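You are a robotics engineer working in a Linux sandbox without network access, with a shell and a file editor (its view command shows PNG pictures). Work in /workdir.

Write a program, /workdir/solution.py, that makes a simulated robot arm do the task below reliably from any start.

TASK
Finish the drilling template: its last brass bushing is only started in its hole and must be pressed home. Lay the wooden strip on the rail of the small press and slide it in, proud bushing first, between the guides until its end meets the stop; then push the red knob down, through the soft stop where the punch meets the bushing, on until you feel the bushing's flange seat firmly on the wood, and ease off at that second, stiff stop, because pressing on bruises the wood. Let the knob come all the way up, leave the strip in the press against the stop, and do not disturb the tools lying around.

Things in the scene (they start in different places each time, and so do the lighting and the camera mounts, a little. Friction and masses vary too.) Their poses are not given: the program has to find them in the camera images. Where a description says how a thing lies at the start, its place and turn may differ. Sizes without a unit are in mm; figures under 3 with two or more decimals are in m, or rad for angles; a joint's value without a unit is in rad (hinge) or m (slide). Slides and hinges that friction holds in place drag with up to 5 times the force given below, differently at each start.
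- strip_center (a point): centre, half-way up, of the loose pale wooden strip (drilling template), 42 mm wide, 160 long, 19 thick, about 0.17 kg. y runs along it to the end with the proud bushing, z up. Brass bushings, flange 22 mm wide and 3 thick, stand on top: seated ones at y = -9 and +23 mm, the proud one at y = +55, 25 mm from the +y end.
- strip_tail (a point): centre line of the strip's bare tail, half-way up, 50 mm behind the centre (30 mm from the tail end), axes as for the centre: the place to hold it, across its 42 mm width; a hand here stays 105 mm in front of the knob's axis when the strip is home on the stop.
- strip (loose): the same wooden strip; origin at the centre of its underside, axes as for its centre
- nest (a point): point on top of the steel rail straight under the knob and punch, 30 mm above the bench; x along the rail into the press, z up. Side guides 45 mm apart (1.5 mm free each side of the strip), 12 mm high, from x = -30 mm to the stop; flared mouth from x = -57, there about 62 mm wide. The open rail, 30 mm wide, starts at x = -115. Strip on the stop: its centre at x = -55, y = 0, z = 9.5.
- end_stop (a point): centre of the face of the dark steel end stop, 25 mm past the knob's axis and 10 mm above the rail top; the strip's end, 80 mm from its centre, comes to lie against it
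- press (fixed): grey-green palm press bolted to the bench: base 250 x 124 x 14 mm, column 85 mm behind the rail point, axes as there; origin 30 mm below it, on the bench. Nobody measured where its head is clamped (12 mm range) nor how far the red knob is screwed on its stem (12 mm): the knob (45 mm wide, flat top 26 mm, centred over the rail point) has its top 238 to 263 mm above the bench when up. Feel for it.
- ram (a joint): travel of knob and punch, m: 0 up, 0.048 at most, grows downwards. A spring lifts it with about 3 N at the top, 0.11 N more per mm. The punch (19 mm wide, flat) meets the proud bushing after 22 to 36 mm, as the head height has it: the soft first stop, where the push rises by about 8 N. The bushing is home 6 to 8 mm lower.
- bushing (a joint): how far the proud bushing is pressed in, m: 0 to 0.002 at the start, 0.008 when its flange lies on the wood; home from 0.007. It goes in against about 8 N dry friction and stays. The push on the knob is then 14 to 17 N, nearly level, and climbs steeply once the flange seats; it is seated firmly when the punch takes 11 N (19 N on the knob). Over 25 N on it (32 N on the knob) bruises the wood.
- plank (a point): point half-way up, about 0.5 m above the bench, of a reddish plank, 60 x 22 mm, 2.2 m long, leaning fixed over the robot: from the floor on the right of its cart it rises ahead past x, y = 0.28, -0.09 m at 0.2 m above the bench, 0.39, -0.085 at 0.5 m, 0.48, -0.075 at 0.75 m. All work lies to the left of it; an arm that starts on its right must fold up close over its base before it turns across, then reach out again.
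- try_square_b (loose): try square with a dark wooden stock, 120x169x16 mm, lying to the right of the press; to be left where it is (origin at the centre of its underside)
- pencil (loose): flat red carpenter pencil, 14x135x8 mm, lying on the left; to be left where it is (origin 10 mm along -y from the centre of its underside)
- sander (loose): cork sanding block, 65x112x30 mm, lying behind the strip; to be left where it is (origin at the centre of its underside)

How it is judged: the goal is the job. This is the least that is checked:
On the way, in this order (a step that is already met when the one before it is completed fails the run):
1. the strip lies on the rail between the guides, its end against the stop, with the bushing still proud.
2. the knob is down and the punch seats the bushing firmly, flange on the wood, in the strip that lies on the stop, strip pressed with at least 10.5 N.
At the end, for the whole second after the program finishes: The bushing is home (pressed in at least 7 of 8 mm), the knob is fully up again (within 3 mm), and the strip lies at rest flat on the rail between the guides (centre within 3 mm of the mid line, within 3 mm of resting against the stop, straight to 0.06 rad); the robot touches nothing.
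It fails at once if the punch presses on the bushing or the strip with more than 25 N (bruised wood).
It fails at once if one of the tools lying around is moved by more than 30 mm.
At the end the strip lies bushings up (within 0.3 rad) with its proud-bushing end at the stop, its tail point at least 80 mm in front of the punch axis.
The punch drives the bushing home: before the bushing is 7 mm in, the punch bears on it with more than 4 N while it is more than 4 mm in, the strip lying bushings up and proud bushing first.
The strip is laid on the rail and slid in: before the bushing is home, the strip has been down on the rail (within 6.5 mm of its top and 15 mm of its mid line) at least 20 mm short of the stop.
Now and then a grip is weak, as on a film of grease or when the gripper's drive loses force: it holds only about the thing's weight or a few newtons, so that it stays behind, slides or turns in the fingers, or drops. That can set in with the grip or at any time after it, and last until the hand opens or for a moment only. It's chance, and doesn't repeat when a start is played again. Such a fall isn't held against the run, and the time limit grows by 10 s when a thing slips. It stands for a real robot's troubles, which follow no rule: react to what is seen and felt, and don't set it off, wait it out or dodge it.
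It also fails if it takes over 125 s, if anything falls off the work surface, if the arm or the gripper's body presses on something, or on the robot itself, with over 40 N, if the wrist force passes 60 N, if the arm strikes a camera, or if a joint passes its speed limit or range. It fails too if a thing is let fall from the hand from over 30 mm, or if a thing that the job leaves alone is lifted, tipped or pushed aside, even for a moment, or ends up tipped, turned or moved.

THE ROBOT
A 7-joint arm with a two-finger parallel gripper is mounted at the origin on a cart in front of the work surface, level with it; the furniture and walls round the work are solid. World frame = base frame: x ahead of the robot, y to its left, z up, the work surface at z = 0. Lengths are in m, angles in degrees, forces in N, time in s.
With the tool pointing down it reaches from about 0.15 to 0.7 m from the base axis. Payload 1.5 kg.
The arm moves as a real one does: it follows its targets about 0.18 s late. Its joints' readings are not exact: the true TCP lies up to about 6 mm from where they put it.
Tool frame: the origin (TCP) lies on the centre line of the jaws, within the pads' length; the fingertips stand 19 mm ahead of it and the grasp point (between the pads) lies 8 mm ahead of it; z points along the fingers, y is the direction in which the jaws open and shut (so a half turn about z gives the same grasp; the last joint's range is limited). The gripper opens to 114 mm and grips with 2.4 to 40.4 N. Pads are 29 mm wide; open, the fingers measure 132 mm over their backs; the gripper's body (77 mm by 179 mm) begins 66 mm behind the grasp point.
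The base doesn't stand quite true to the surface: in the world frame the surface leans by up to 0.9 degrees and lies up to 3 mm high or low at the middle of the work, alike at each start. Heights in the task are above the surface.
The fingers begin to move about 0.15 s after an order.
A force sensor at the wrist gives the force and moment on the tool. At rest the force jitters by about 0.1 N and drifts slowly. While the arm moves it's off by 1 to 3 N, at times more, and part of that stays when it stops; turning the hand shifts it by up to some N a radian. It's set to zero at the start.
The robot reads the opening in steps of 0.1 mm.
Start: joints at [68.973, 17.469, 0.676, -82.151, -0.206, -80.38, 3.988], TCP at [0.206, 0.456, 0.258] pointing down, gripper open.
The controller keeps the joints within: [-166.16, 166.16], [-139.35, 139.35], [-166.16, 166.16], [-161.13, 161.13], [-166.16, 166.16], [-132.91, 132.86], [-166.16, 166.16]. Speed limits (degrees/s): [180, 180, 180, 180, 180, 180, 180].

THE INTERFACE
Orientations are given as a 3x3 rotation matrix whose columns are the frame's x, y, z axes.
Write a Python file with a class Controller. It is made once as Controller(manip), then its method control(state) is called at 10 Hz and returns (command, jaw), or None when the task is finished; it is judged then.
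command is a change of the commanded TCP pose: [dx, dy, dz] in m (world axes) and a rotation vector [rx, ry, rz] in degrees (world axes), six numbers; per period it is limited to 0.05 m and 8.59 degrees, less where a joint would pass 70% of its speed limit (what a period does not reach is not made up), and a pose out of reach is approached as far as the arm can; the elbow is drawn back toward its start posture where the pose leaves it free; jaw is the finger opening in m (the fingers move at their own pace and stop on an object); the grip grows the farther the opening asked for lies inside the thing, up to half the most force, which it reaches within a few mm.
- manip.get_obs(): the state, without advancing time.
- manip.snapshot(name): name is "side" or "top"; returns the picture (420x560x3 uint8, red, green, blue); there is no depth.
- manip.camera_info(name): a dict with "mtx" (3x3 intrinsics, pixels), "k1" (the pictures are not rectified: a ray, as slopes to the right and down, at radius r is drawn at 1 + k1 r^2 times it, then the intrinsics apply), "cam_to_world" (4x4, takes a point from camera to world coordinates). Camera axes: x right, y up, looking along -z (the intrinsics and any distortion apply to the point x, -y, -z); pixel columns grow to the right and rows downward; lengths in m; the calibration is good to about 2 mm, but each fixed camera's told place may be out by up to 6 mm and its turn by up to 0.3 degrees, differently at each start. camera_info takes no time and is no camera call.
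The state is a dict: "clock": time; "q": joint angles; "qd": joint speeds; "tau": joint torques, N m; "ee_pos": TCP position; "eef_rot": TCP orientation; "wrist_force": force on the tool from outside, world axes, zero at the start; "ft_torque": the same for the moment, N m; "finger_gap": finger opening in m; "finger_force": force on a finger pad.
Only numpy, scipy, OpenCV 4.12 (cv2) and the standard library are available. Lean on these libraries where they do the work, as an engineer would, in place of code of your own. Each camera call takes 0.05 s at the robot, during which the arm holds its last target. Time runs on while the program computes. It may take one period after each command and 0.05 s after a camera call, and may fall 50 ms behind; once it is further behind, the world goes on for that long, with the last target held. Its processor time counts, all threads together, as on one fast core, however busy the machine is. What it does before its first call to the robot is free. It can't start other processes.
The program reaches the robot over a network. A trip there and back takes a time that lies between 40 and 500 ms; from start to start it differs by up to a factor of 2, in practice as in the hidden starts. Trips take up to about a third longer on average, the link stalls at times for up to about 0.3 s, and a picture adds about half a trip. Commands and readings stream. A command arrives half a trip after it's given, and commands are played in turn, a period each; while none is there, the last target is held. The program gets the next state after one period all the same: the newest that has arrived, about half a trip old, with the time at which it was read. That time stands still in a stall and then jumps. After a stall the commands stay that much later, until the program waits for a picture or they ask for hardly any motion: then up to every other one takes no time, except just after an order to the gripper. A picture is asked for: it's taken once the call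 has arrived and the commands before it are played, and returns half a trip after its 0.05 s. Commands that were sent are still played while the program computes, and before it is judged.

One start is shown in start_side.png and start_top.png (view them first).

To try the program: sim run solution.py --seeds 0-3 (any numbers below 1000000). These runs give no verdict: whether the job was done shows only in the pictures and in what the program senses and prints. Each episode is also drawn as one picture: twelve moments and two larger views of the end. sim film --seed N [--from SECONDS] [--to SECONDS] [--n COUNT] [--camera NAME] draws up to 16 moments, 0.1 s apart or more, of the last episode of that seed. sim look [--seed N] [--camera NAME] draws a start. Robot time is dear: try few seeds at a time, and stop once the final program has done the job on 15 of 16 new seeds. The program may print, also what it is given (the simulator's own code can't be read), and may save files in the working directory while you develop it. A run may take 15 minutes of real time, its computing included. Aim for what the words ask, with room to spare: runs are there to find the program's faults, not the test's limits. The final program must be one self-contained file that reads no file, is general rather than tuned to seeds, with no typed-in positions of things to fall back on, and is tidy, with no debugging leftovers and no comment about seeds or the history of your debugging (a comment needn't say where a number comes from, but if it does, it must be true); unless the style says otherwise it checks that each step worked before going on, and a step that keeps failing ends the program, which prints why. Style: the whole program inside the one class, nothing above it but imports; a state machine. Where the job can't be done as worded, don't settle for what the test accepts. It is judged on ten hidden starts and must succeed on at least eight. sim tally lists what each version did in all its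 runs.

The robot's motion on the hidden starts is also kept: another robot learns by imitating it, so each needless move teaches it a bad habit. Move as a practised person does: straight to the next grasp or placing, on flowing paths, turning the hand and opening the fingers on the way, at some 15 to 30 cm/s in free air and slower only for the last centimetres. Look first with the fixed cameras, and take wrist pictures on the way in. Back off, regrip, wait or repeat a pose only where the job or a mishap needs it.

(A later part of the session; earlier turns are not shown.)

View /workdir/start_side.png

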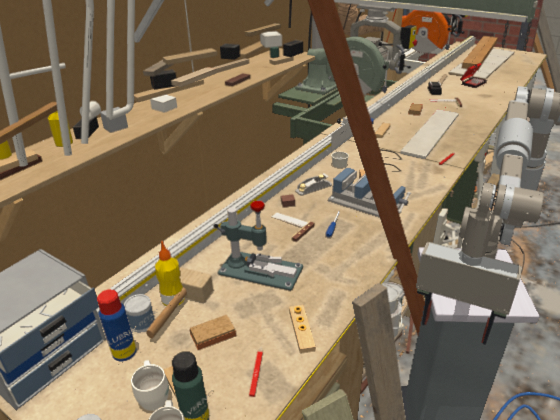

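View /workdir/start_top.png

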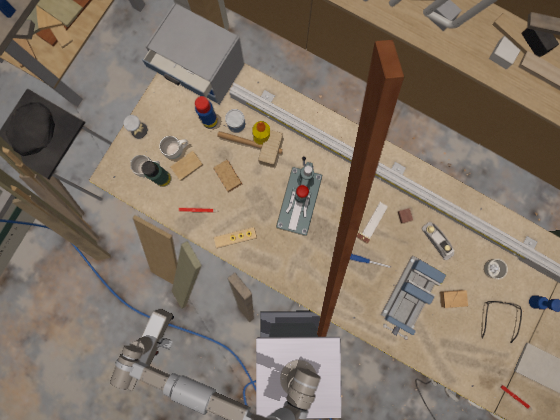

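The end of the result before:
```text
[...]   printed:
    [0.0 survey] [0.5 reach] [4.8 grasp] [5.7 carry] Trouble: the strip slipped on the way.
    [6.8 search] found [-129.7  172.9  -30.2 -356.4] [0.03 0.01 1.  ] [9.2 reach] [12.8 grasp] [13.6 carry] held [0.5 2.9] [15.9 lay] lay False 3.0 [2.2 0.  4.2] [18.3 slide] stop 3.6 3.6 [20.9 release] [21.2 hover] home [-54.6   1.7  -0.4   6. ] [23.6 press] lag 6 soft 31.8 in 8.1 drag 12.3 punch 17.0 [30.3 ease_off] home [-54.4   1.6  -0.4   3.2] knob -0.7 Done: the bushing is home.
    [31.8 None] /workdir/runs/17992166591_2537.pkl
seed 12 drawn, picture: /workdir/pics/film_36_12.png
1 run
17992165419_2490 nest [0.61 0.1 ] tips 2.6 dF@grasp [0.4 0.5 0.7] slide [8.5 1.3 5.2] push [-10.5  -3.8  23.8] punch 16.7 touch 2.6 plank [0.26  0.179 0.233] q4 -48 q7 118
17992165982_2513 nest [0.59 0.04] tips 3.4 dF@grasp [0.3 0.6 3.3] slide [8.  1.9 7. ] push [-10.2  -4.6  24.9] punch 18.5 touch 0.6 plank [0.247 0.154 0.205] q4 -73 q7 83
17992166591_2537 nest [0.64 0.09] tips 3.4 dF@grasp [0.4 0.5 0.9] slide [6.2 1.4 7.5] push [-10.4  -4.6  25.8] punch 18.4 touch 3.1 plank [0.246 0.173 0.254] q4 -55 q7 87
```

```bash
cd /workdir && cat -n solution.py | sed -n 1,420p
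```

```bash
cd /workdir && cat -n solution.py | sed -n '421,$p'; cat inj.sh; cat mkdev.py; ls
```

```text
     1	from collections import deque
     2	from itertools import permutations
     3	
     4	import cv2
     5	import numpy as np
     6	from scipy import ndimage
     7	from scipy.interpolate import BPoly
     8	from scipy.optimize import least_squares
     9	from scipy.spatial.transform import Rotation
    10	
    11	
    12	class Controller:
    13	    """Lays the drilling template in the palm press and presses its last bushing home.
    14	
    15	    A state machine. Each state is a generator that yields one TCP target per period and returns the
    16	    name of the next state, or None at the end:
    17	
    18	        survey > reach > grasp > carry > lay > slide > release > hover > press > ease_off > check
    19	
    20	    A strip that slips in the fingers is returned to the bench (put_back) and gripped afresh. One that is
    21	    lost or left short of the stop is looked for (set_down, search) and taken up where it lies.
    22	
    23	    Poses are 4x4 matrices, lengths in m. The strip's frame has its origin under its centre and x
    24	    towards the proud bushing; the press's frame is the nest.
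    25	    """
    26	
    27	    PERIOD = 0.1
    28	    TRIES = 6  # how often a state may be entered
    29	
    30	    # Boxes are (low corner, high corner) in the frame of their body.
    31	    PALM = ((-0.0213, -0.0895, -0.164), (0.0213, 0.0895, -0.0765))
    32	    BASE = ((-0.123, -0.062, -0.030), (0.127, 0.062, -0.016))
    33	    WOOD = ((-0.080, -0.021, 0.0), (0.080, 0.021, 0.019))
    34	    BUSHINGS = ((-0.009, 0, 0.0205), (0.023, 0, 0.0205), (0.055, 0, 0.026))  # middles of the brass that shows
    35	    TAIL = -0.050  # where the strip is held
    36	    NEAR_MIDDLE = -0.030  # where a fallen strip is held, as its tail may lie at the bench's edge
    37	    GRASP_HEIGHT = 0.0255  # TCP over the strip's underside
    38	    FINGERTIPS = 0.019  # ahead of the TCP
    39	    RAIL_HEIGHT = 0.030
    40	    DIP = 0.006  # how much lower than its tail the strip's head is brought to the rail
    41	    ENTRY, HOME = -0.147, -0.055  # the strip's centre along the rail, as laid down and on the stop
    42	
    43	    BENCH = (0.0042, -0.009, -0.0075)  # the surface in the arm's readings: z = a + b x + c y
    44	    AREA = ((0.25, -0.25), (0.85, 0.65))  # the part of the surface that is searched
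    45	    CLEAR_VIEW = (0.36, 0.17, 0.22)  # a TCP position at which the arm hides none of the work
    46	    DOWN = np.diag([1.0, -1.0, -1.0, 1.0])  # tool pointing down, its x along a thing's x
    47	
    48	    JAW_OPEN, JAW_GRIP = 0.066, 0.030
    49	    ARM_STIFFNESS = 1400.0  # N m; over the square of the reach, it gives the arm's vertical N/m
    50	    SPRING = np.array([3.0, 110.0])  # the ram's spring: N at the top, N per m
    51	    # Forces on the punch, N: 11 seats the flange and 25 bruises the wood.
    52	    SEATING = (15.5, 20.0)  # least and most at which to stop, according to the bushing's drag
    53	    PUNCH_LIMIT = 22.0
    54	
    55	    def __init__(self, manip):
    56	        self.manip = manip
    57	        self.lenses = {name: manip.camera_info(name) for name in ("top", "side")}
    58	        self.frames = {name: np.array(info["cam_to_world"]) for name, info in self.lenses.items()}
    59	        self.views = {}
    60	        self.bushings = np.array(self.BUSHINGS)
    61	        self.obs = self.target = self.jaw = None
    62	        self.nest = self.strip = self.first_place = self.knob_top = None
    63	        self.tail = self.TAIL
    64	        self.grip = None  # the strip's pose in the tool frame
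    65	        self.doubt = 0.0  # how far off the strip's height in the fingers may be
    66	        self.riding = None  # height of the tail and dip of the head while sliding
    67	        self.unloaded = None  # the wrist force with nothing touched
    68	        self.lag = None  # periods from an order until it shows in the readings
    69	        self.soft_stop = None  # the knob's stroke when the punch met the bushing
    70	        self.on_stop_known = self.seated = False
    71	        self.entries = {}
    72	        self.state, self.steps = "survey", self.survey()
    73	
    74	    def control(self, state):
    75	        self.obs = state
    76	        if self.target is None:
    77	            self.target, self.jaw = self.hand(), state["finger_gap"]
    78	        while True:
    79	            try:
    80	                pose = next(self.steps)
    81	                break
    82	            except StopIteration as end:
    83	                self.state = end.value
    84	            if self.state is None:
    85	                return None
    86	            self.entries[self.state] = self.entries.get(self.state, 0) + 1
    87	            if self.entries[self.state] > self.TRIES:
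    88	                print(f"Stopping: the step '{self.state}' keeps failing.")
    89	                return None
    90	            self.steps = getattr(self, self.state)()
    91	        turn = Rotation.from_matrix(pose[:3, :3] @ self.target[:3, :3].T).as_rotvec(degrees=True)
    92	        command = np.r_[pose[:3, 3] - self.target[:3, 3], turn]
    93	        self.target = pose
    94	        return command, self.jaw
    95	
    96	    # -------------------------------------------------------------- states
    97	
    98	    def survey(self):
    99	        """Find the press and the strip, and true up the cameras on the gripper."""
   100	        # The arm's readings agree with its target only once it has been told to move.
   101	        yield self.pose((0, 0, 0.0002)) @ self.target
   102	        yield from self.hold(5)
   103	        self.look("top", "side")
   104	        self.target = self.hand()
   105	        return "reach" if self.fit_scene() else self.fault("the press or the strip is not to be seen", "survey")
   106	
   107	    def reach(self):
   108	        """Bring the open fingers down either side of the strip's tail."""
   109	        goal = self.astride()
   110	        self.jaw = self.JAW_OPEN
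   111	        self.unloaded = self.force()
   112	        far = np.linalg.norm(goal[:3, 3] - self.target[:3, 3]) > 0.03
   113	        via = [self.place(goal, (0, 0, -height)) for height in (0.15, 0.08)] if far else []
   114	        if not (yield from self.follow(self.path(goal, via, turning=(0, 0.85)))):
   115	            return self.fault("the hand met something on its way to the strip", "search")
   116	        yield self.target
   117	        return "grasp"
   118	
   119	    def grasp(self):
   120	        """Shut the fingers on the tail."""
   121	        self.jaw = self.JAW_GRIP
   122	        yield from self.hold(20, lambda: self.obs["finger_gap"] < 0.045 or self.bumped(18))
   123	        if not self.bumped(18):
   124	            yield from self.hold(4, self.gripping)
   125	        if not self.gripping(force=0):
   126	            return self.fault("the fingers missed the strip", "search")
   127	        if not self.gripping():
   128	            self.jaw = self.JAW_OPEN
   129	            yield from self.hold(20, lambda: self.obs["finger_gap"] > 0.05)
   130	            return self.fault("the grip is weak", "grasp")
   131	        sunk = self.offset(self.target, self.hand())[2]
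   132	        self.grip = self.DOWN @ self.pose((-self.tail, 0, sunk - self.GRASP_HEIGHT))
   133	        if self.on_rail(self.strip):
   134	            self.riding, self.unloaded = (0.0005, 0.0), self.force()
   135	            return "slide"
   136	        return "carry"
   137	
   138	    def carry(self):
   139	        """Bring the strip, low and head dipped, over the rail, and see how it sits in the fingers."""
   140	
   141	        def slipping():
   142	            over_rail = abs(self.offset(self.nest, self.hand())[1]) < 0.015
   143	            return not self.gripping(force=0) if over_rail else not self.gripping()
   144	
   145	        if not (yield from self.follow(self.carry_path(), slipping)):
   146	            return self.fault("the strip slipped on the way", "put_back")
   147	        yield from self.hold(3)
   148	        self.look("top")
   149	        expected = self.hand() @ self.grip
   150	        seen = self.fit_strip(expected, (0.02, 0.01, 0.001, 0.005, 0.01, 0.003), ["top"])
   151	        if seen is None or not self.gripping():
   152	            return self.fault("the strip is not in the fingers as it was taken", "put_back")
   153	        x, y, _, _ = self.offset(expected, seen)
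   154	        print("held", np.round([x*1000, y*1000], 1), end=" ")  #DBG
   155	        if abs(x) > 0.012 or abs(y) > 0.008:
   156	            return self.fault("the strip has moved in the fingers", "put_back")
   157	        self.grip = self.grip @ self.pose((x, y, 0))
   158	        return "lay"
   159	
   160	    def lay(self):
   161	        """Lower the strip until it is felt on the rail; it then turns level between the pads."""
   162	        self.unloaded, moment = self.force(), self.pitch_moment()
   163	        dip = self.DIP + self.doubt
   164	
   165	        def support():
   166	            return self.force()[2] - self.unloaded[2]
   167	
   168	        def head_down():
   169	            return support() > 0.4 and self.pitch_moment() > moment + 0.06
   170	
   171	        def tail_height(tcp):
   172	            return self.offset(self.nest, tcp @ self.grip @ self.pose((self.tail, 0, 0)))[2]
   173	
   174	        yield from self.creep(-self.nest[:3, 2], tail_height(self.target) + self.doubt, 0.004,
   175	                              lambda: head_down() or support() > 2.5)
   176	        # Whatever the strip's height in the fingers, its tail is to ride just clear of the rail.
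   177	        if head_down():
   178	            height = min(tail_height(self.hand()) - dip + 0.002, tail_height(self.target))
   179	        else:
   180	            height = tail_height(self.hand()) + 0.002
   181	        print("lay", head_down(), round(support(), 1), np.round([tail_height(self.hand())*1000, tail_height(self.target)*1000, height*1000], 1), end=" ")  #DBG
   182	        self.riding = (height, dip)
   183	        return "slide"
   184	
   185	    def slide(self):
   186	        """Slide the strip in between the guides until the stop is felt."""
   187	        along = self.nest[:3, 0]
   188	
   189	        def to_go():
   190	            return self.HOME - self.offset(self.nest, self.hand() @ self.grip)[0]
   191	
   192	        def resisted():
   193	            load = self.force() - self.unloaded
   194	            rubbing = 0.25 * max(load[2] - 2, 0)
   195	            return -load @ along - rubbing > (3.0 if to_go() < 0.004 else 8.0)
   196	
   197	        centred = self.holding(self.HOME - to_go(), *self.riding)
   198	        steps = self.path(self.holding(self.HOME, *self.riding), [centred[:3, 3]] * 4, speed=0.06, turning=(0, 0.3))
   199	        if (yield from self.follow(steps, lambda: resisted() or not self.gripping(force=0), limit=22)):
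   200	            yield from self.creep(along, 0.012, 0.006, resisted)
   201	        print("stop", round(to_go() * 1000, 1), round((self.unloaded - self.force()) @ along, 1), end=" ")  #DBG
   202	        if to_go() > 0.008:
   203	            return self.fault("the strip did not slide up to the stop", "set_down")
   204	        self.on_stop_known = resisted() and abs(to_go()) < 0.004
   205	        return "release"
   206	
   207	    def release(self):
   208	        """Let go of the strip."""
   209	        self.jaw = self.JAW_OPEN
   210	        yield from self.hold(3)
   211	        return "hover"
   212	
   213	    def hover(self):
   214	        """Rise to the knob, shutting the fingers on the way, and check that the strip is on the stop."""
   215	        goal = self.over_knob(0.008)
   216	        start, top = self.target[:3, 3], goal[2, 3] + 0.05
   217	        via = [(*start[:2], top - 0.05), (*start[:2], top), (*goal[:2, 3], top - 0.01)]
   218	        sent, lags = [start], []
   219	        for pose in self.path(goal, via, turning=(0.3, 0.9)):
   220	            if pose[2, 3] > self.nest[2, 3] + 0.12:
   221	                self.jaw = 0.0
   222	            reached = np.linalg.norm(sent - self.obs["ee_pos"], axis=1).argmin()
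   223	            if reached > 0:
   224	                lags.append(len(sent) - reached)
   225	            sent.append(pose[:3, 3])
   226	            yield pose
   227	        self.lag = int(np.ceil(np.median(lags))) if lags else 12
   228	        yield from self.hold(2)
   229	        self.look("side")
   230	        if not self.seen_on_stop():
   231	            return self.fault("the strip is not seen on the stop", "search")
   232	        return "check" if self.seated else "press"
   233	
   234	    def press(self):
   235	        """Push the knob through the soft stop until the flange seats on the wood.
   236	
   237	        The arm yields like a spring, so against a stiff stop the push grows with every step ordered.
   238	        The steps that have not been felt yet are kept so short that, were the flange to seat as early
   239	        as it can, they could raise the force on the punch only a little above the seating force.
   240	        """
   241	        down, rest = -self.nest[:3, 2], self.force()
   242	        top = self.over_knob(0.0)[:3, 3]
   243	        stiffness = self.ARM_STIFFNESS / (top[:2] @ top[:2])
   244	        unfelt = deque([0.0], maxlen=self.lag + 1)
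   245	        for pose in self.path(self.over_knob(-0.022), speed=0.045):  # the punch cannot touch before this
   246	            unfelt.append((pose[:3, 3] - self.target[:3, 3]) @ down)
   247	            yield pose
   248	        drags, clock = [], None
   249	        for _ in range(200):
   250	            stroke, push = (self.obs["ee_pos"] - top) @ down, (rest - self.force()) @ down
   251	            punch = push - self.SPRING @ (1, stroke)
   252	            if self.soft_stop is None and punch > 4 and stroke > 0.015:
   253	                self.soft_stop = stroke
   254	            driven = 0.0 if self.soft_stop is None else stroke - self.soft_stop
   255	            if 0.001 < driven < 0.005:
   256	                drags.append(punch)
   257	            firm = np.clip(np.median(drags) + 4.5 if drags else 0, *self.SEATING)
   258	            if driven > 0.005 and punch > firm:
   259	                self.seated = True
   260	                self.bushings[2, 2] = self.bushings[0, 2]
   261	                break
   262	            if punch > self.PUNCH_LIMIT - 1 or stroke > 0.052 or stroke > 0.018 and push < 1:
   263	                break
   264	            free = max(0.005 - driven, 0.0)  # the bushing goes in at least 6 mm
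   265	            room = (min(firm + 4, self.PUNCH_LIMIT) - punch) / stiffness + free
   266	            step = max(0.0, min(room / unfelt.maxlen, room - sum(unfelt))) if self.obs["clock"] != clock else 0.0
   267	            clock = self.obs["clock"]
   268	            unfelt.append(step)
   269	            yield self.pose(down * step) @ self.target
   270	        print("lag", self.lag, "soft", self.soft_stop and round(self.soft_stop*1000, 1), "in", round(driven*1000, 1), "drag", np.round(np.median(drags),1), "punch", round(punch, 1), end=" ")  #DBG
   271	        return "ease_off"
   272	
   273	    def ease_off(self):
   274	        """Let the knob come all the way up and lift the fingers clear of it."""
   275	        yield from self.path(self.over_knob(0.03), speed=0.1)
   276	        yield from self.hold(3)
   277	        return "check" if self.seated else self.fault("the flange was not felt to seat", "search")
   278	
   279	    def check(self):
   280	        """See that the knob is up and the strip still on the stop."""
   281	        self.look("side")
   282	        if not self.seen_on_stop():
   283	            return self.fault("the strip has left the stop", "search")
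   284	        knob_top = self.find_knob_top()
   285	        print("knob", knob_top and round((knob_top - self.knob_top) * 1000, 1), end=" ")  #DBG
   286	        if knob_top is None or knob_top < self.knob_top - 0.005:
   287	            yield from self.hold(3)
   288	            return self.fault("the knob is not seen to be up", "check")
   289	        print("Done: the bushing is home.")
   290	        return None
   291	
   292	    def put_back(self):
   293	        """Return a strip that has slipped in the fingers to its place on the bench, to grip it afresh."""
   294	        goal = self.pose((0, 0, 0.006)) @ self.first_place @ np.linalg.inv(self.grip)
   295	        top = self.nest[2, 3] + 0.055
   296	        steps = self.path(goal, [(*self.target[:2, 3], top), (*goal[:2, 3], top)], speed=0.15, turning=(0.1, 0.9))
   297	        if not (yield from self.follow(steps, self.empty, limit=18)):
   298	            return "set_down"
   299	        yield from self.hold(2)
   300	        self.jaw = self.JAW_OPEN
   301	        yield from self.hold(5)
   302	        self.look("top")
   303	        strip = self.fit_strip(self.first_place, (0.02, 0.02, 0.0004, 0.002, 0.002, 0.1), ["top"], least=3)
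   304	        if strip is None:
   305	            return "search"
   306	        print("back", np.round(np.array(self.offset(self.first_place, strip))*1000, 1), end=" ")  #DBG
   307	        self.settle(strip)
   308	        self.tail = self.TAIL
   309	        return "reach"
   310	
   311	    def set_down(self):
   312	        """Before letting go, lower a held strip that the rail does not support."""
   313	        x, y, _, _ = self.offset(self.nest, self.target)
   314	        drop = self.target[2, 3] - self.on_bench(self.target, self.GRASP_HEIGHT + 0.008)[2, 3]
   315	        if not self.empty() and drop > 0 and (x + (self.TAIL - self.tail) < -0.17 or abs(y) > 0.11):
   316	            self.unloaded = self.force()
   317	            yield from self.follow(self.path(self.pose((0, 0, -drop)) @ self.target, speed=0.03))
   318	        return "search"
   319	
   320	    def search(self):
   321	        """Let go, clear the view and find where the strip lies now."""
   322	        if self.jaw == self.JAW_GRIP:
   323	            self.jaw = self.JAW_OPEN
   324	            yield from self.hold(3)
   325	        goal = self.pose(self.CLEAR_VIEW, self.offset(np.eye(4), self.nest)[3]) @ self.DOWN
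   326	        start = self.target[:3, 3]
   327	        if np.linalg.norm(goal[:3, 3] - start) > 0.01:
   328	            above = (*start[:2], max(start[2] + 0.03, goal[2, 3] - 0.03))
   329	            yield from self.path(goal, [above, above], turning=(0.3, 1))
   330	        self.look("side", "top")
   331	        strip = self.find_strip()
   332	        if strip is not None:
   333	            strip = self.fit_strip(strip, (0.01, 0.01, 0.004, 0.05, 0.05, 0.1), ["top", "side"])
   334	        if strip is None:
   335	            return self.fault("the strip is not to be seen with its bushings up", "search")
   336	        print("found", np.round(np.array(self.offset(self.nest, strip)) * 1000, 1), strip[:3, 2].round(2), end=" ")  #DBG
   337	        self.settle(strip)
   338	        self.tail = self.TAIL if self.on_rail(strip) else self.NEAR_MIDDLE
   339	        self.on_stop_known = self.on_stop(strip, 0.002)
   340	        return "hover" if self.on_stop_known else "reach"
   341	
   342	    @staticmethod
   343	    def fault(what, next_state):
   344	        print(f"Trouble: {what}.")
   345	        return next_state
   346	
   347	    # ------------------------------------------------------ feel and motion
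   348	
   349	    def hand(self):
   350	        T = np.eye(4)
   351	        T[:3, :3], T[:3, 3] = self.obs["eef_rot"], self.obs["ee_pos"]
   352	        return T
   353	
   354	    def force(self):
   355	        return np.array(self.obs["wrist_force"])
   356	
   357	    def pitch_moment(self):
   358	        """Moment about the jaws' axis; it rises when the held strip's head is pushed up."""
   359	        return np.asarray(self.obs["ft_torque"]) @ np.asarray(self.obs["eef_rot"])[:, 1]
   360	
   361	    def bumped(self, limit=11):
   362	        return np.linalg.norm(self.force() - self.unloaded) > limit
   363	
   364	    def gripping(self, force=16.0):
   365	        return abs(self.obs["finger_gap"] - 0.042) < 0.003 and self.obs["finger_force"] >= force
   366	
   367	    def empty(self):
   368	        return self.obs["finger_gap"] < 0.036
   369	
   370	    def astride(self):
   371	        """The TCP pose at which the strip is gripped where it lies."""
   372	        return self.strip @ self.pose((self.tail, 0, self.GRASP_HEIGHT)) @ self.DOWN
   373	
   374	    def holding(self, x, height, dip):
   375	        """The TCP pose that holds the strip's centre at x along the rail, its tail at a height above
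   376	        the rail and its head end lower than that by dip."""
   377	        tail = self.nest @ self.pose((x + self.tail, 0, height), pitch=dip / (self.WOOD[1][0] - self.tail))
   378	        return tail @ self.pose((-self.tail, 0, 0)) @ np.linalg.inv(self.grip)
   379	
   380	    def carry_path(self):
   381	        """From where the strip lies to just above the rail, passing over the guides."""
   382	        dip = self.DIP + self.doubt
   383	        goal = self.holding(self.ENTRY, dip + self.doubt + 0.005, dip)
   384	        start, end = self.target[:3, 3], goal[:3, 3]
   385	        via = [(*start[:2], end[2] + 0.020), (*(start + end)[:2] / 2, end[2] + 0.020), end + (0, 0, 0.022)]
   386	        return self.path(goal, via, speed=0.17, turning=(0.1, 0.9))
   387	
   388	    def over_knob(self, height):
   389	        """The TCP pose that puts the fingertips' rear edge at a height over the raised knob.
   390	
   391	        The hand leans back, which keeps the wrist within reach and the forearm away from the plank.
   392	        """
   393	        lean = self.nest @ self.pose((0, 0, self.knob_top + height), pitch=-np.radians(15))
   394	        return lean @ self.DOWN @ self.pose((0.008, 0, -self.FINGERTIPS))
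   395	
   396	    def hold(self, periods, until=lambda: False):
   397	        for _ in range(periods):
   398	            if until():
   399	                return
   400	            yield self.target
   401	
   402	    def path(self, goal, via=(), speed=0.28, turning=(0.0, 1.0)):
   403	        """Poses, a period apart, along a Bezier curve to the goal; turning is the part of the way
   404	        over which the hand turns."""
   405	        start = self.target
   406	        u = np.linspace(0, 1, 200)
   407	        curve = BPoly(np.array([start[:3, 3], *via, goal[:3, 3]])[:, None], [0, 1])
   408	        travel = np.r_[0, np.cumsum(np.linalg.norm(np.diff(curve(u), axis=0), axis=1))] + 1e-6 * u
   409	        turn = Rotation.from_matrix(goal[:3, :3] @ start[:3, :3].T).as_rotvec()
   410	        share = np.clip((travel / travel[-1] - turning[0]) / (turning[1] - turning[0]), 0, 1)
   411	        share = (share + share ** 2 * (3 - 2 * share)) / 2
   412	        middle = (travel[1:] + travel[:-1]) / 2
   413	        pace = np.minimum(speed, np.sqrt(np.minimum(0.8 * middle, 0.35 * (travel[-1] - middle))))
   414	        spans = np.maximum(np.diff(travel) / pace, np.diff(share) * np.linalg.norm(turn) / np.radians(78))
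   415	        times = np.r_[0, np.cumsum(spans)]
   416	        for t in np.linspace(0, times[-1], int(times[-1] / self.PERIOD) + 2)[1:]:
   417	            pose = np.eye(4)
   418	            pose[:3, :3] = Rotation.from_rotvec(turn * np.interp(t, times, share)).as_matrix() @ start[:3, :3]
   419	            pose[:3, 3] = curve(np.interp(t, times, u))
   420	            yield pose
```

```text
   421	
   422	    def follow(self, poses, trouble=lambda: False, limit=11):
   423	        """Play the poses (True), unless there is trouble or the hand bumps into something (False)."""
   424	        for pose in poses:
   425	            if self.bumped(limit):
   426	                yield from self.path(self.hand())
   427	                yield from self.hold(6)
   428	                return False
   429	            if trouble():
   430	                return False
   431	            yield pose
   432	        return True
   433	
   434	    def creep(self, direction, distance, leash, felt):
   435	        """Advance slowly until something is felt, the distance is used up or the hand is stuck.
   436	
   437	        The target stays within the leash of the last reported position, so however late the readings
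   438	        are, it overruns a contact by no more than that.
   439	        """
   440	        waited = 0
   441	        while not felt() and waited < 15:
   442	            lead = (self.target[:3, 3] - self.obs["ee_pos"]) @ direction
   443	            step = np.clip(min(leash - lead, distance), 0, 0.001)
   444	            distance -= step
   445	            waited = waited + 1 if step < 5e-5 else 0
   446	            yield self.pose(direction * step) @ self.target
   447	
   448	    # ------------------------------------------------------------ geometry
   449	
   450	    @staticmethod
   451	    def pose(position, yaw=0.0, pitch=0.0):
   452	        T = np.eye(4)
   453	        T[:3, :3] = Rotation.from_euler("ZY", [yaw, pitch]).as_matrix()
   454	        T[:3, 3] = position
   455	        return T
   456	
   457	    @staticmethod
   458	    def place(T, points):
   459	        return np.asarray(points) @ T[:3, :3].T + T[:3, 3]
   460	
   461	    @staticmethod
   462	    def nudge(T, change):
   463	        """T moved by a translation and a rotation vector, both in its own axes."""
   464	        D = np.eye(4)
   465	        D[:3, :3] = cv2.Rodrigues(np.asarray(change[3:], float))[0]
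   466	        D[:3, 3] = change[:3]
   467	        return T @ D
   468	
   469	    @staticmethod
   470	    def offset(frame, T):
   471	        """x, y, z and yaw of pose T in a frame."""
   472	        D = np.linalg.inv(frame) @ T
   473	        return (*D[:3, 3], np.arctan2(D[1, 0], D[0, 0]))
   474	
   475	    def on_bench(self, T, height):
   476	        """Pose T laid parallel to the surface, at a height above it."""
   477	        level, *slope = self.BENCH
   478	        flat = self.pose((*T[:2, 3], level + T[:2, 3] @ slope + height))
   479	        return self.nudge(flat, (0, 0, 0, slope[1], -slope[0], 0)) @ self.pose((0, 0, 0), np.arctan2(T[1, 0], T[0, 0]))
   480	
   481	    def on_rail(self, strip):
   482	        x, y, z, yaw = self.offset(self.nest, strip)
   483	        return -0.115 < x and abs(y) < 0.007 and abs(z) < 0.004 and abs(yaw) < 0.09
   484	
   485	    def on_stop(self, strip, tolerance):
   486	        return self.on_rail(strip) and self.offset(self.nest, strip)[0] > self.HOME - tolerance
   487	
   488	    def settle(self, strip):
   489	        """Note where the strip lies; the bench or the rail gives its height better than the cameras do."""
   490	        flat = self.on_bench(strip, self.RAIL_HEIGHT if self.on_rail(strip) else 0.0)
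   491	        lies_flat = abs(flat[2, 3] - strip[2, 3]) < 0.004 and flat[:3, 2] @ strip[:3, 2] > np.cos(0.06)
   492	        self.strip, self.doubt = (flat, 0.0) if lies_flat else (strip, 0.003)
   493	
   494	    def project(self, name, points, T=None):
   495	        T = self.frames[name] if T is None else T
   496	        info = self.lenses[name]
   497	        c = (np.asarray(points) - T[:3, 3]) @ T[:3, :3]
   498	        s = c[..., :2] * (1, -1) / -c[..., 2:]
   499	        s = s * (1 + info["k1"] * (s * s).sum(-1, keepdims=True))
   500	        K = np.asarray(info["mtx"])
   501	        return s * (K[0, 0], K[1, 1]) + K[:2, 2]
   502	
   503	    def on_plane(self, name, pixels, z):
   504	        """World points at height z that are seen at the given pixels."""
   505	        info, T = self.lenses[name], self.frames[name]
   506	        s = cv2.undistortPoints(np.reshape(pixels, (-1, 1, 2)).astype(float), np.asarray(info["mtx"], float),
   507	                                np.array([info["k1"], 0, 0, 0]))[:, 0]
   508	        rays = np.c_[s[:, 0], -s[:, 1], -np.ones(len(s))] @ T[:3, :3].T
   509	        return T[:3, 3] + rays * (z - T[2, 3]) / rays[:, 2:]
   510	
   511	    # ---------------------------------------------------------- perception
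   512	
   513	    def look(self, *names):
   514	        for name in names:
   515	            self.store_picture(name, self.manip.snapshot(name))
   516	        self.obs = self.manip.get_obs()
   517	
   518	    def store_picture(self, name, picture):
   519	        """Keep the picture as colour ratios, which shadows and lighting change little."""
   520	        r, g, b = cv2.split(picture.astype(np.float32))
   521	        total = r + g + b + 10
   522	        self.views[name] = {"light": total / total.mean(), "warm": (r - b) / total, "red": (r - 2 * g + b) / total,
   523	                            "yellow": (g - b) / total}
   524	
   525	    def plan_view(self, name, feature, z, low, high, step):
   526	        """A feature resampled on the plane at height z, and the world point of each cell."""
   527	        x, y = np.meshgrid(np.arange(low[0], high[0], step), np.arange(low[1], high[1], step), indexing="ij")
   528	        points = np.stack([x, y, np.full_like(x, z)], -1)
   529	        pixels = self.project(name, points).astype(np.float32)
   530	        return cv2.remap(self.views[name][feature], pixels, None, cv2.INTER_CUBIC), points
   531	
   532	    def sample(self, name, feature, pixels):
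   533	        return ndimage.map_coordinates(self.views[name][feature], [pixels[..., 1], pixels[..., 0]],
   534	                                       order=1, mode="nearest")
   535	
   536	    def outline(self, name, T, box):
   537	        """The outline that a camera sees of a box at pose T, as pieces (start, end) some six pixels long."""
   538	        box = np.array(box)
   539	        eye = self.place(np.linalg.inv(T), self.frames[name][:3, 3])
   540	        facing = np.array([eye < box[0], eye > box[1]])
   541	        pieces = []
   542	        for along, a, b in ((0, 1, 2), (1, 2, 0), (2, 0, 1)):
   543	            for i, j in np.ndindex(2, 2):
   544	                if box[1, along] - box[0, along] > 0.025 and facing[i, a] != facing[j, b]:
   545	                    ends = np.zeros((2, 3))
   546	                    ends[:, along] = box[:, along] + (0.004, -0.004)
   547	                    ends[:, a], ends[:, b] = box[i, a], box[j, b]
   548	                    length = np.linalg.norm(np.diff(self.project(name, self.place(T, ends)), axis=0))
   549	                    ends = np.linspace(*ends, round(length / 6) + 1)
   550	                    pieces += zip(ends[:-1], ends[1:])
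   551	        return np.array(pieces)
   552	
   553	    def match_edges(self, name, body, T, boxes, feature, floor, reach, inset=0.0):
   554	        """Sightings of the outlines of boxes, looked for within reach pixels of where pose T puts them.
   555	
   556	        boxes holds (box, +1 if the feature is higher outside it, else -1); floor is the least slope per
   557	        pixel that counts as an edge; inset is how many pixels inside the outline the edge shows.
   558	        A sighting is (camera, body, point on the body, image direction, coordinate along it, sigma).
   559	        """
   560	        step = 0.1
   561	        offsets = np.arange(-1.5 * reach - 4, 1.5 * reach + 4, step)
   562	        parts = []
   563	        for box, sign in boxes:
   564	            pieces = self.outline(name, T, box)
   565	            points = np.linspace(pieces[:, 0], pieces[:, 1], 9, axis=1)
   566	            pixels = self.project(name, self.place(T, points))
   567	            normals = (pixels[:, -1] - pixels[:, 0])[:, ::-1] * (1, -1)
   568	            outward = pixels[:, 4] - self.project(name, self.place(T, np.mean(box, 0)))
   569	            normals *= (np.sign((outward * normals).sum(1)) / np.linalg.norm(normals, axis=1))[:, None]
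   570	            across = (offsets - inset)[:, None, None] * normals[:, None, None]
   571	            profiles = self.sample(name, feature, pixels[:, None] + across).mean(2)
   572	            slopes = sign * ndimage.gaussian_filter1d(profiles, 0.6 / step, order=1) / step
   573	            parts.append((points[:, 4], pixels[:, 4], normals, np.maximum(slopes, 0)))
   574	        points, pixels, normals, slopes = map(np.concatenate, zip(*parts))
   575	        grid = np.arange(-reach, reach + 0.1, 0.5)
   576	        shifts = np.stack(np.meshgrid(grid, grid), -1).reshape(-1, 2)
   577	        cells = np.rint((shifts @ normals.T - offsets[0]) / step).astype(int)
   578	        best = np.tanh(slopes / (8 * floor))[np.arange(len(points)), cells].sum(1).argmax()
   579	        sightings = []
   580	        for k, cell in enumerate(cells[best]):
   581	            window = slopes[k, cell - 14:cell + 15]
   582	            peak = window.argmax()
   583	            if 0 < peak < len(window) - 1 and window[peak] > floor:
   584	                seen = pixels[k] @ normals[k] + offsets[cell - 14 + peak]
   585	                sightings.append((name, body, points[k], normals[k], seen, 0.35))
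   586	        return sightings
   587	
   588	    def adjust(self, sightings, priors):
   589	        """Frames that best explain the sightings; priors maps a frame's name to (pose, six sigmas)."""
   590	        groups = {}
   591	        for name, body, *rest in sightings:
   592	            groups.setdefault((name, body), []).append(rest)
   593	        groups = {key: [np.array(column) for column in zip(*rows)] for key, rows in groups.items()}
   594	
   595	        def frames(x):
   596	            return {key: self.nudge(T, change * sigmas)
   597	                    for (key, (T, sigmas)), change in zip(priors.items(), x.reshape(-1, 6))}
   598	
   599	        def misfit(x):
   600	            F = {**self.frames, **frames(x)}
   601	            errors = np.concatenate([
   602	                ((self.project(name, self.place(F[body], points), F[name]) * normals).sum(1) - seen) / sigmas
   603	                for (name, body), (points, normals, seen, sigmas) in groups.items()])
   604	            return np.r_[errors / (1 + errors ** 2 / 4) ** 0.25, x]
   605	
   606	        r = least_squares(misfit, np.zeros(6 * len(priors)), xtol=1e-3, ftol=1e-3, max_nfev=20)
   607	        return frames(r.x)
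   608	
   609	    def find_knobs(self):
   610	        """Pixels of the red things in the top picture that are about the knob's size."""
   611	        labels, _ = ndimage.label(ndimage.binary_opening(self.views["top"]["red"] > 0.15, np.ones((3, 3))))
   612	        for k, part in enumerate(ndimage.find_objects(labels), 1):
   613	            if all(9 <= size <= 22 for size in labels[part].shape):
   614	                row, column = ndimage.center_of_mass(labels[part] == k)
   615	                yield np.array([part[1].start + column, part[0].start + row])
   616	
   617	    def find_press(self):
   618	        """Rough pose of the nest: a red knob above a grey-green rectangle whose rail faces the robot."""
   619	        outline = np.array([x + 1j * y for x in np.linspace(-1, 1, 9) for y in (-1, 1)] + [-1 - .5j, -1, -1 + .5j])
   620	        best, found = 0.06, None
   621	        for pixel in self.find_knobs():
   622	            centre = self.on_plane("top", pixel, 0.24)[0, :2] @ (1, 1j)
   623	            yaws = np.angle(centre) + np.radians(np.arange(-90, 90, 1.0))
   624	            rims = []
   625	            for margin in (0.008, -0.008):
   626	                rim = outline.real * (0.125 + margin) + 1j * outline.imag * (0.062 + margin)
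   627	                xy = centre + rim * np.exp(1j * yaws)[:, None]
   628	                points = np.stack([xy.real, xy.imag, np.full(xy.shape, 0.014)], -1)
   629	                rims.append(self.sample("top", "warm", self.project("top", points)))
   630	            score = ndimage.gaussian_filter1d(np.clip(rims[0] - rims[1], -0.1, 0.1).mean(1), 2)
   631	            if score.max() > best:
   632	                best, found = score.max(), self.pose((centre.real, centre.imag, 0.03), yaws[score.argmax()])
   633	        return found
   634	
   635	    def sight_hand(self, T):
   636	        """Sightings of the gripper's body: a bright back on dark sides."""
   637	        back = (self.PALM[0], (*self.PALM[1][:2], self.PALM[0][2]))
   638	        return [s for name, reach in (("top", 6), ("side", 9))
   639	                for s in self.match_edges(name, "hand", T, [(self.PALM, 1), (back, -1)], "light", 0.04, reach)]
   640	
   641	    def sight_press(self, T, reach):
   642	        return [s for name, inset in (("top", 0.3), ("side", 0.85))
   643	                for s in self.match_edges(name, "press", T, [(self.BASE, 1)], "warm", 0.015, reach, inset)]
   644	
   645	    def find_bushings(self, name, z, low, high):
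   646	        """Pixels of the brass rings seen within a region of the plane at height z."""
   647	        step = 0.0015
   648	        view, points = self.plan_view(name, "yellow", z, low, high, step)
   649	        radius = np.hypot(*np.mgrid[-11:12, -11:12]) * step
   650	        bore = 1.0 if name == "top" else 0.3  # from the side the bore shows its brass wall
   651	        ring = cv2.GaussianBlur(np.float32((radius < 0.011) - bore * (radius < 0.0045)), (0, 0), 1.3)
   652	        ring -= ring.mean()
   653	        match = np.pad(cv2.matchTemplate(view, ring, cv2.TM_CCOEFF_NORMED), 11)
   654	        contrast = cv2.filter2D(view, -1, ring / (ring * ring).sum())
   655	        peaks = np.argwhere((match == ndimage.maximum_filter(match, 11)) & (match > 0.72) & (contrast > 0.04))
   656	        self.bs = (match[tuple(peaks.T)], contrast[tuple(peaks.T)])  #DBG
   657	        pixels = []
   658	        for i, j in peaks:
   659	            near = np.s_[i - 3:i + 4, j - 3:j + 4]
   660	            weight = np.maximum(match[near] - 0.8 * match[i, j], 0)
   661	            pixels.append(self.project(name, np.tensordot(weight / weight.sum(), points[near], 2)))
   662	        return np.array(pixels).reshape(-1, 2)
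   663	
   664	    def strip_guesses(self, rings):
   665	        """Poses, flat or tilted, in which two of the strip's bushings show at pixels of the top picture."""
   666	        for pair in permutations(rings, 2):
   667	            first, second = self.on_plane("top", pair, 0.035)
   668	            yaw = np.arctan2(*(second - first)[1::-1])
   669	            for i, j in ((0, 1), (1, 2), (0, 2)):
   670	                if abs(np.linalg.norm(second - first) - self.bushings[j, 0] + self.bushings[i, 0]) > 0.006:
   671	                    continue
   672	                anchors = [self.on_plane("top", pair[0], z)[0] for z in np.arange(0.016, 0.065, 0.003)]
   673	                for pitch in np.radians(np.arange(-24, 25, 4)):
   674	                    T = self.pose((0, 0, 0), yaw, pitch)
   675	                    for anchor in anchors:
   676	                        T[:3, 3] = anchor - T[:3, :3] @ self.bushings[i]
   677	                        yield T.copy()
   678	
   679	    def find_strip(self):
   680	        """Rough pose of the strip wherever it lies, from its brass rings and its bare tail, or None."""
   681	        rings = {name: self.find_bushings(name, 0.035, *self.AREA) for name in self.views}
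   682	        on_rail = [self.nest @ self.pose((x, 0, 0)) for x in np.arange(self.HOME, -0.115, -0.002)]
   683	        guesses = np.array(on_rail + list(self.strip_guesses(rings["top"])))
   684	
   685	        def placed(points):
   686	            return np.einsum("nij,kj->nki", guesses[:, :3], np.c_[points, np.ones(len(points))])
   687	
   688	        # Low poses are likelier, and the tail cannot lie under the press's head or behind it.
   689	        heights = np.abs(placed([(-0.08, 0, 0), (0.08, 0, 0)])[..., 2])
   690	        score = -10 * heights.min(1) - 5 * heights.max(1)
   691	        x, y, _ = self.place(np.linalg.inv(self.nest), placed([(self.TAIL, 0, 0)])[:, 0]).T
   692	        score[(x > -0.09) & (np.abs(y) < 0.12)] = -np.inf
   693	        between, tail, beyond = ([(x, y, 0.019) for x in xs for y in (-0.011, 0.011)]
   694	                                 for xs in ((0.007, 0.039), (-0.072, -0.058, -0.044), (-0.098, -0.108)))
   695	        for name, seen in rings.items():
   696	            if len(seen):
   697	                miss = np.linalg.norm(self.project(name, placed(self.bushings))[:, :, None] - seen, axis=3).min(2)
   698	                score += np.exp(-miss ** 2 / 8).sum(1)
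   699	            colours = [self.sample(name, "yellow", self.project(name, placed(points))) for points in (between, tail, beyond)]
   700	            wood = np.median(colours[0], 1, keepdims=True)
   701	            for colour, weight in zip(colours[1:], (1.0, -0.5)):
   702	                score += weight * np.exp(-((colour - wood) / 0.018) ** 2).mean(1)
   703	        b = score.argmax(); self.fs = (score.max().round(2), score[(np.linalg.norm(guesses[:, :2, 3] - guesses[b, :2, 3], axis=1) > .015)].max(initial=-9).round(2))  #DBG
   704	        return guesses[score.argmax()] if score.max() > 3 else None
   705	
   706	    def sight_rings(self, name, T, reach):
   707	        """Sightings of the bushings of a strip that lies within reach (m) of pose T."""
   708	        expected = self.place(T, self.bushings)
   709	        rings = self.find_bushings(name, expected[1, 2], expected[1] - 0.075, expected[1] + 0.075)
   710	        sightings = []
   711	        for point, world in zip(self.bushings, expected) if len(rings) else ():
   712	            miss = np.linalg.norm(self.on_plane(name, rings, world[2]) - world, axis=1)
   713	            if miss.min() < reach:
   714	                sightings += [(name, "strip", point, axis, rings[miss.argmin()] @ axis, 0.25) for axis in np.eye(2)]
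   715	        return sightings
   716	
   717	    def sight_strip(self, name, T):
   718	        """Sightings of the bushings and the outline of a strip whose pose is nearly known."""
   719	        return self.sight_rings(name, T, 0.005) + self.match_edges(name, "strip", T, [(self.WOOD, -1)], "yellow", 0.005, 0.5)
   720	
   721	    def fit_strip(self, guess, sigmas, names, least=1):
   722	        """The strip's pose near a guess, or None unless the least number of its bushings is seen there."""
   723	        prior = {"strip": (guess, np.array(sigmas))}
   724	        rings = [s for name in names for s in self.sight_rings(name, guess, 0.015)]
   725	        if len(rings) < 2 * least:
   726	            return None
   727	        T = self.adjust(rings, prior)["strip"]
   728	        sightings = [s for name in names for s in self.sight_strip(name, T)]
   729	        return self.adjust(sightings, prior)["strip"] if sightings else None
   730	
   731	    def fit_scene(self):
   732	        """Fit the cameras, the press and the strip together to the pictures; False if one is not found."""
   733	        priors = {name: (np.array(info["cam_to_world"]), np.repeat([0.004, 0.003], 3))
   734	                  for name, info in self.lenses.items()}
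   735	        priors["hand"] = (self.hand(), np.repeat([0.001, 0.004], 3))
   736	        palm = self.sight_hand(self.hand())
   737	        self.frames.update(self.adjust(palm, priors))
   738	        lying = np.array([0.02, 0.02, 0.0004, 0.002, 0.002, 0.1])
   739	        press = self.find_press()
   740	        if press is None:
   741	            return False
   742	        priors["press"] = (self.on_bench(press, self.RAIL_HEIGHT), lying)
   743	        self.frames.update(self.adjust(palm + self.sight_press(priors["press"][0], 6), priors))
   744	        self.nest = self.on_bench(self.frames["press"], self.RAIL_HEIGHT)
   745	        strip = self.find_strip()
   746	        if strip is not None:
   747	            strip = self.fit_strip(self.on_bench(strip, 0.0), lying, self.views)
   748	        if strip is None:
   749	            return False
   750	        priors["strip"] = (self.on_bench(strip, 0.0), lying)
   751	        sightings = self.sight_press(self.frames["press"], 1) + self.sight_strip("top", strip) + self.sight_strip("side", strip)
   752	        self.frames.update(self.adjust(palm + sightings, priors))
   753	        self.nest = self.on_bench(self.frames["press"], self.RAIL_HEIGHT)
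   754	        self.strip = self.first_place = self.on_bench(self.frames["strip"], 0.0)
   755	        self.knob_top = self.find_knob_top()
   756	        return self.knob_top is not None
   757	
   758	    def find_knob_top(self):
   759	        """Height of the knob's top above the rail, from the side picture, or None."""
   760	        heights = np.arange(0.160, 0.235, 0.0005)
   761	        axis = self.project("side", self.place(self.nest, np.outer(heights, (0, 0, 1))))
   762	        red = self.sample("side", "red", axis[:, None] + np.mgrid[-4:5, -6:7].reshape(2, -1).T[:, ::-1]).mean(1)
   763	        red -= red.min()
   764	        self.kr = red.max()  #DBG
   765	        if red.max() < 0.05:
   766	            return None
   767	        return np.average(heights, weights=np.maximum(red - 0.6 * red.max(), 0)) + 0.009
   768	
   769	    def seen_on_stop(self):
   770	        """Whether the side picture shows the strip on the stop; one camera is less sure than the feel."""
   771	        home = self.nest @ self.pose((self.HOME, 0, 0))
   772	        strip = self.fit_strip(home, (0.01, 0.001, 0.0005, 0.003, 0.003, 0.01), ["side"])
   773	        if strip is not None: print("home", np.round(np.array(self.offset(self.nest, strip)) * 1000, 1), end=" ")  #DBG
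   774	        return strip is not None and self.on_stop(strip, 0.004 if self.on_stop_known else 0.002)
inj () 
{ 
    sed "s/@/$1/" inj.txt > i_$1.txt;
    TMAX=90 python3 mkdev.py i_$1.txt;
    mv dev.py dev_$1.py;
    rm i_$1.txt;
    sim run dev_$1.py --seeds $2 > out_$1.txt
}
import sys,os
s=open('solution.py').read().replace('class Controller:','class Base:')
s+='''

import pickle,os,time
np.set_printoptions(precision=4,suppress=True,linewidth=170)
class Spy:
    def __init__(s,m,c): s.m=m;s.c=c
    def camera_info(s,n): return s.m.camera_info(n)
    def get_obs(s): return s.m.get_obs()
    def snapshot(s,n):
        im=s.m.snapshot(n); s.c.pics.append((s.c.state,n,im,s.m.get_obs(),len(s.c.log))); return im
class Controller(Base):
    TMAX=float('%s')
    def __init__(s,m):
        s.fn='/workdir/runs/%d_%d.pkl'%(time.time()*10,os.getpid());s.log=[];s.pics=[];s.last=None
        super().__init__(Spy(m,s))
    def control(s,st):
        try: r=super().control(st) if st['clock']<s.TMAX else None
        except Exception:
            import traceback;print(traceback.format_exc());r=None
        if s.state!=s.last: print('[%.1f %s]'%(st['clock'],s.state),end=' ');s.last=s.state;s.dump()
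        s.log.append((st,s.target,s.jaw,s.state))
        if r is None: s.dump();print(s.fn)
        else: r=s.inject(r)
        return r
    def inject(s,r): return r
    def dump(s):
        pickle.dump({k:v for k,v in s.__dict__.items() if k not in('manip','steps','views')},open(s.fn,'wb'))
'''.replace("float('%s')",os.environ.get('TMAX','90'))
if len(sys.argv)>1: s+=open(sys.argv[1]).read()
open('dev.py','w').write(s)
clr.py
data
dev_blip0.py
dev_blip0S.py
dev_dropmid.py
dev_weak0.py
dev_weakmid.py
fk.py
inj.sh
inj.txt
mkdev.py
off.py
off2.py
out_blip0.txt
out_blip0S.txt
out_dropmid.txt
out_weak0.txt
out_weakmid.txt
ov.py
pics
pp.py
probe.py
probe2.pkl
probe2.py
probe3.py
runs
show.py
sm.py
solution.py
start_side.png
start_top.png
u.py
v0.py
vis.py
z.py
z2.py
```

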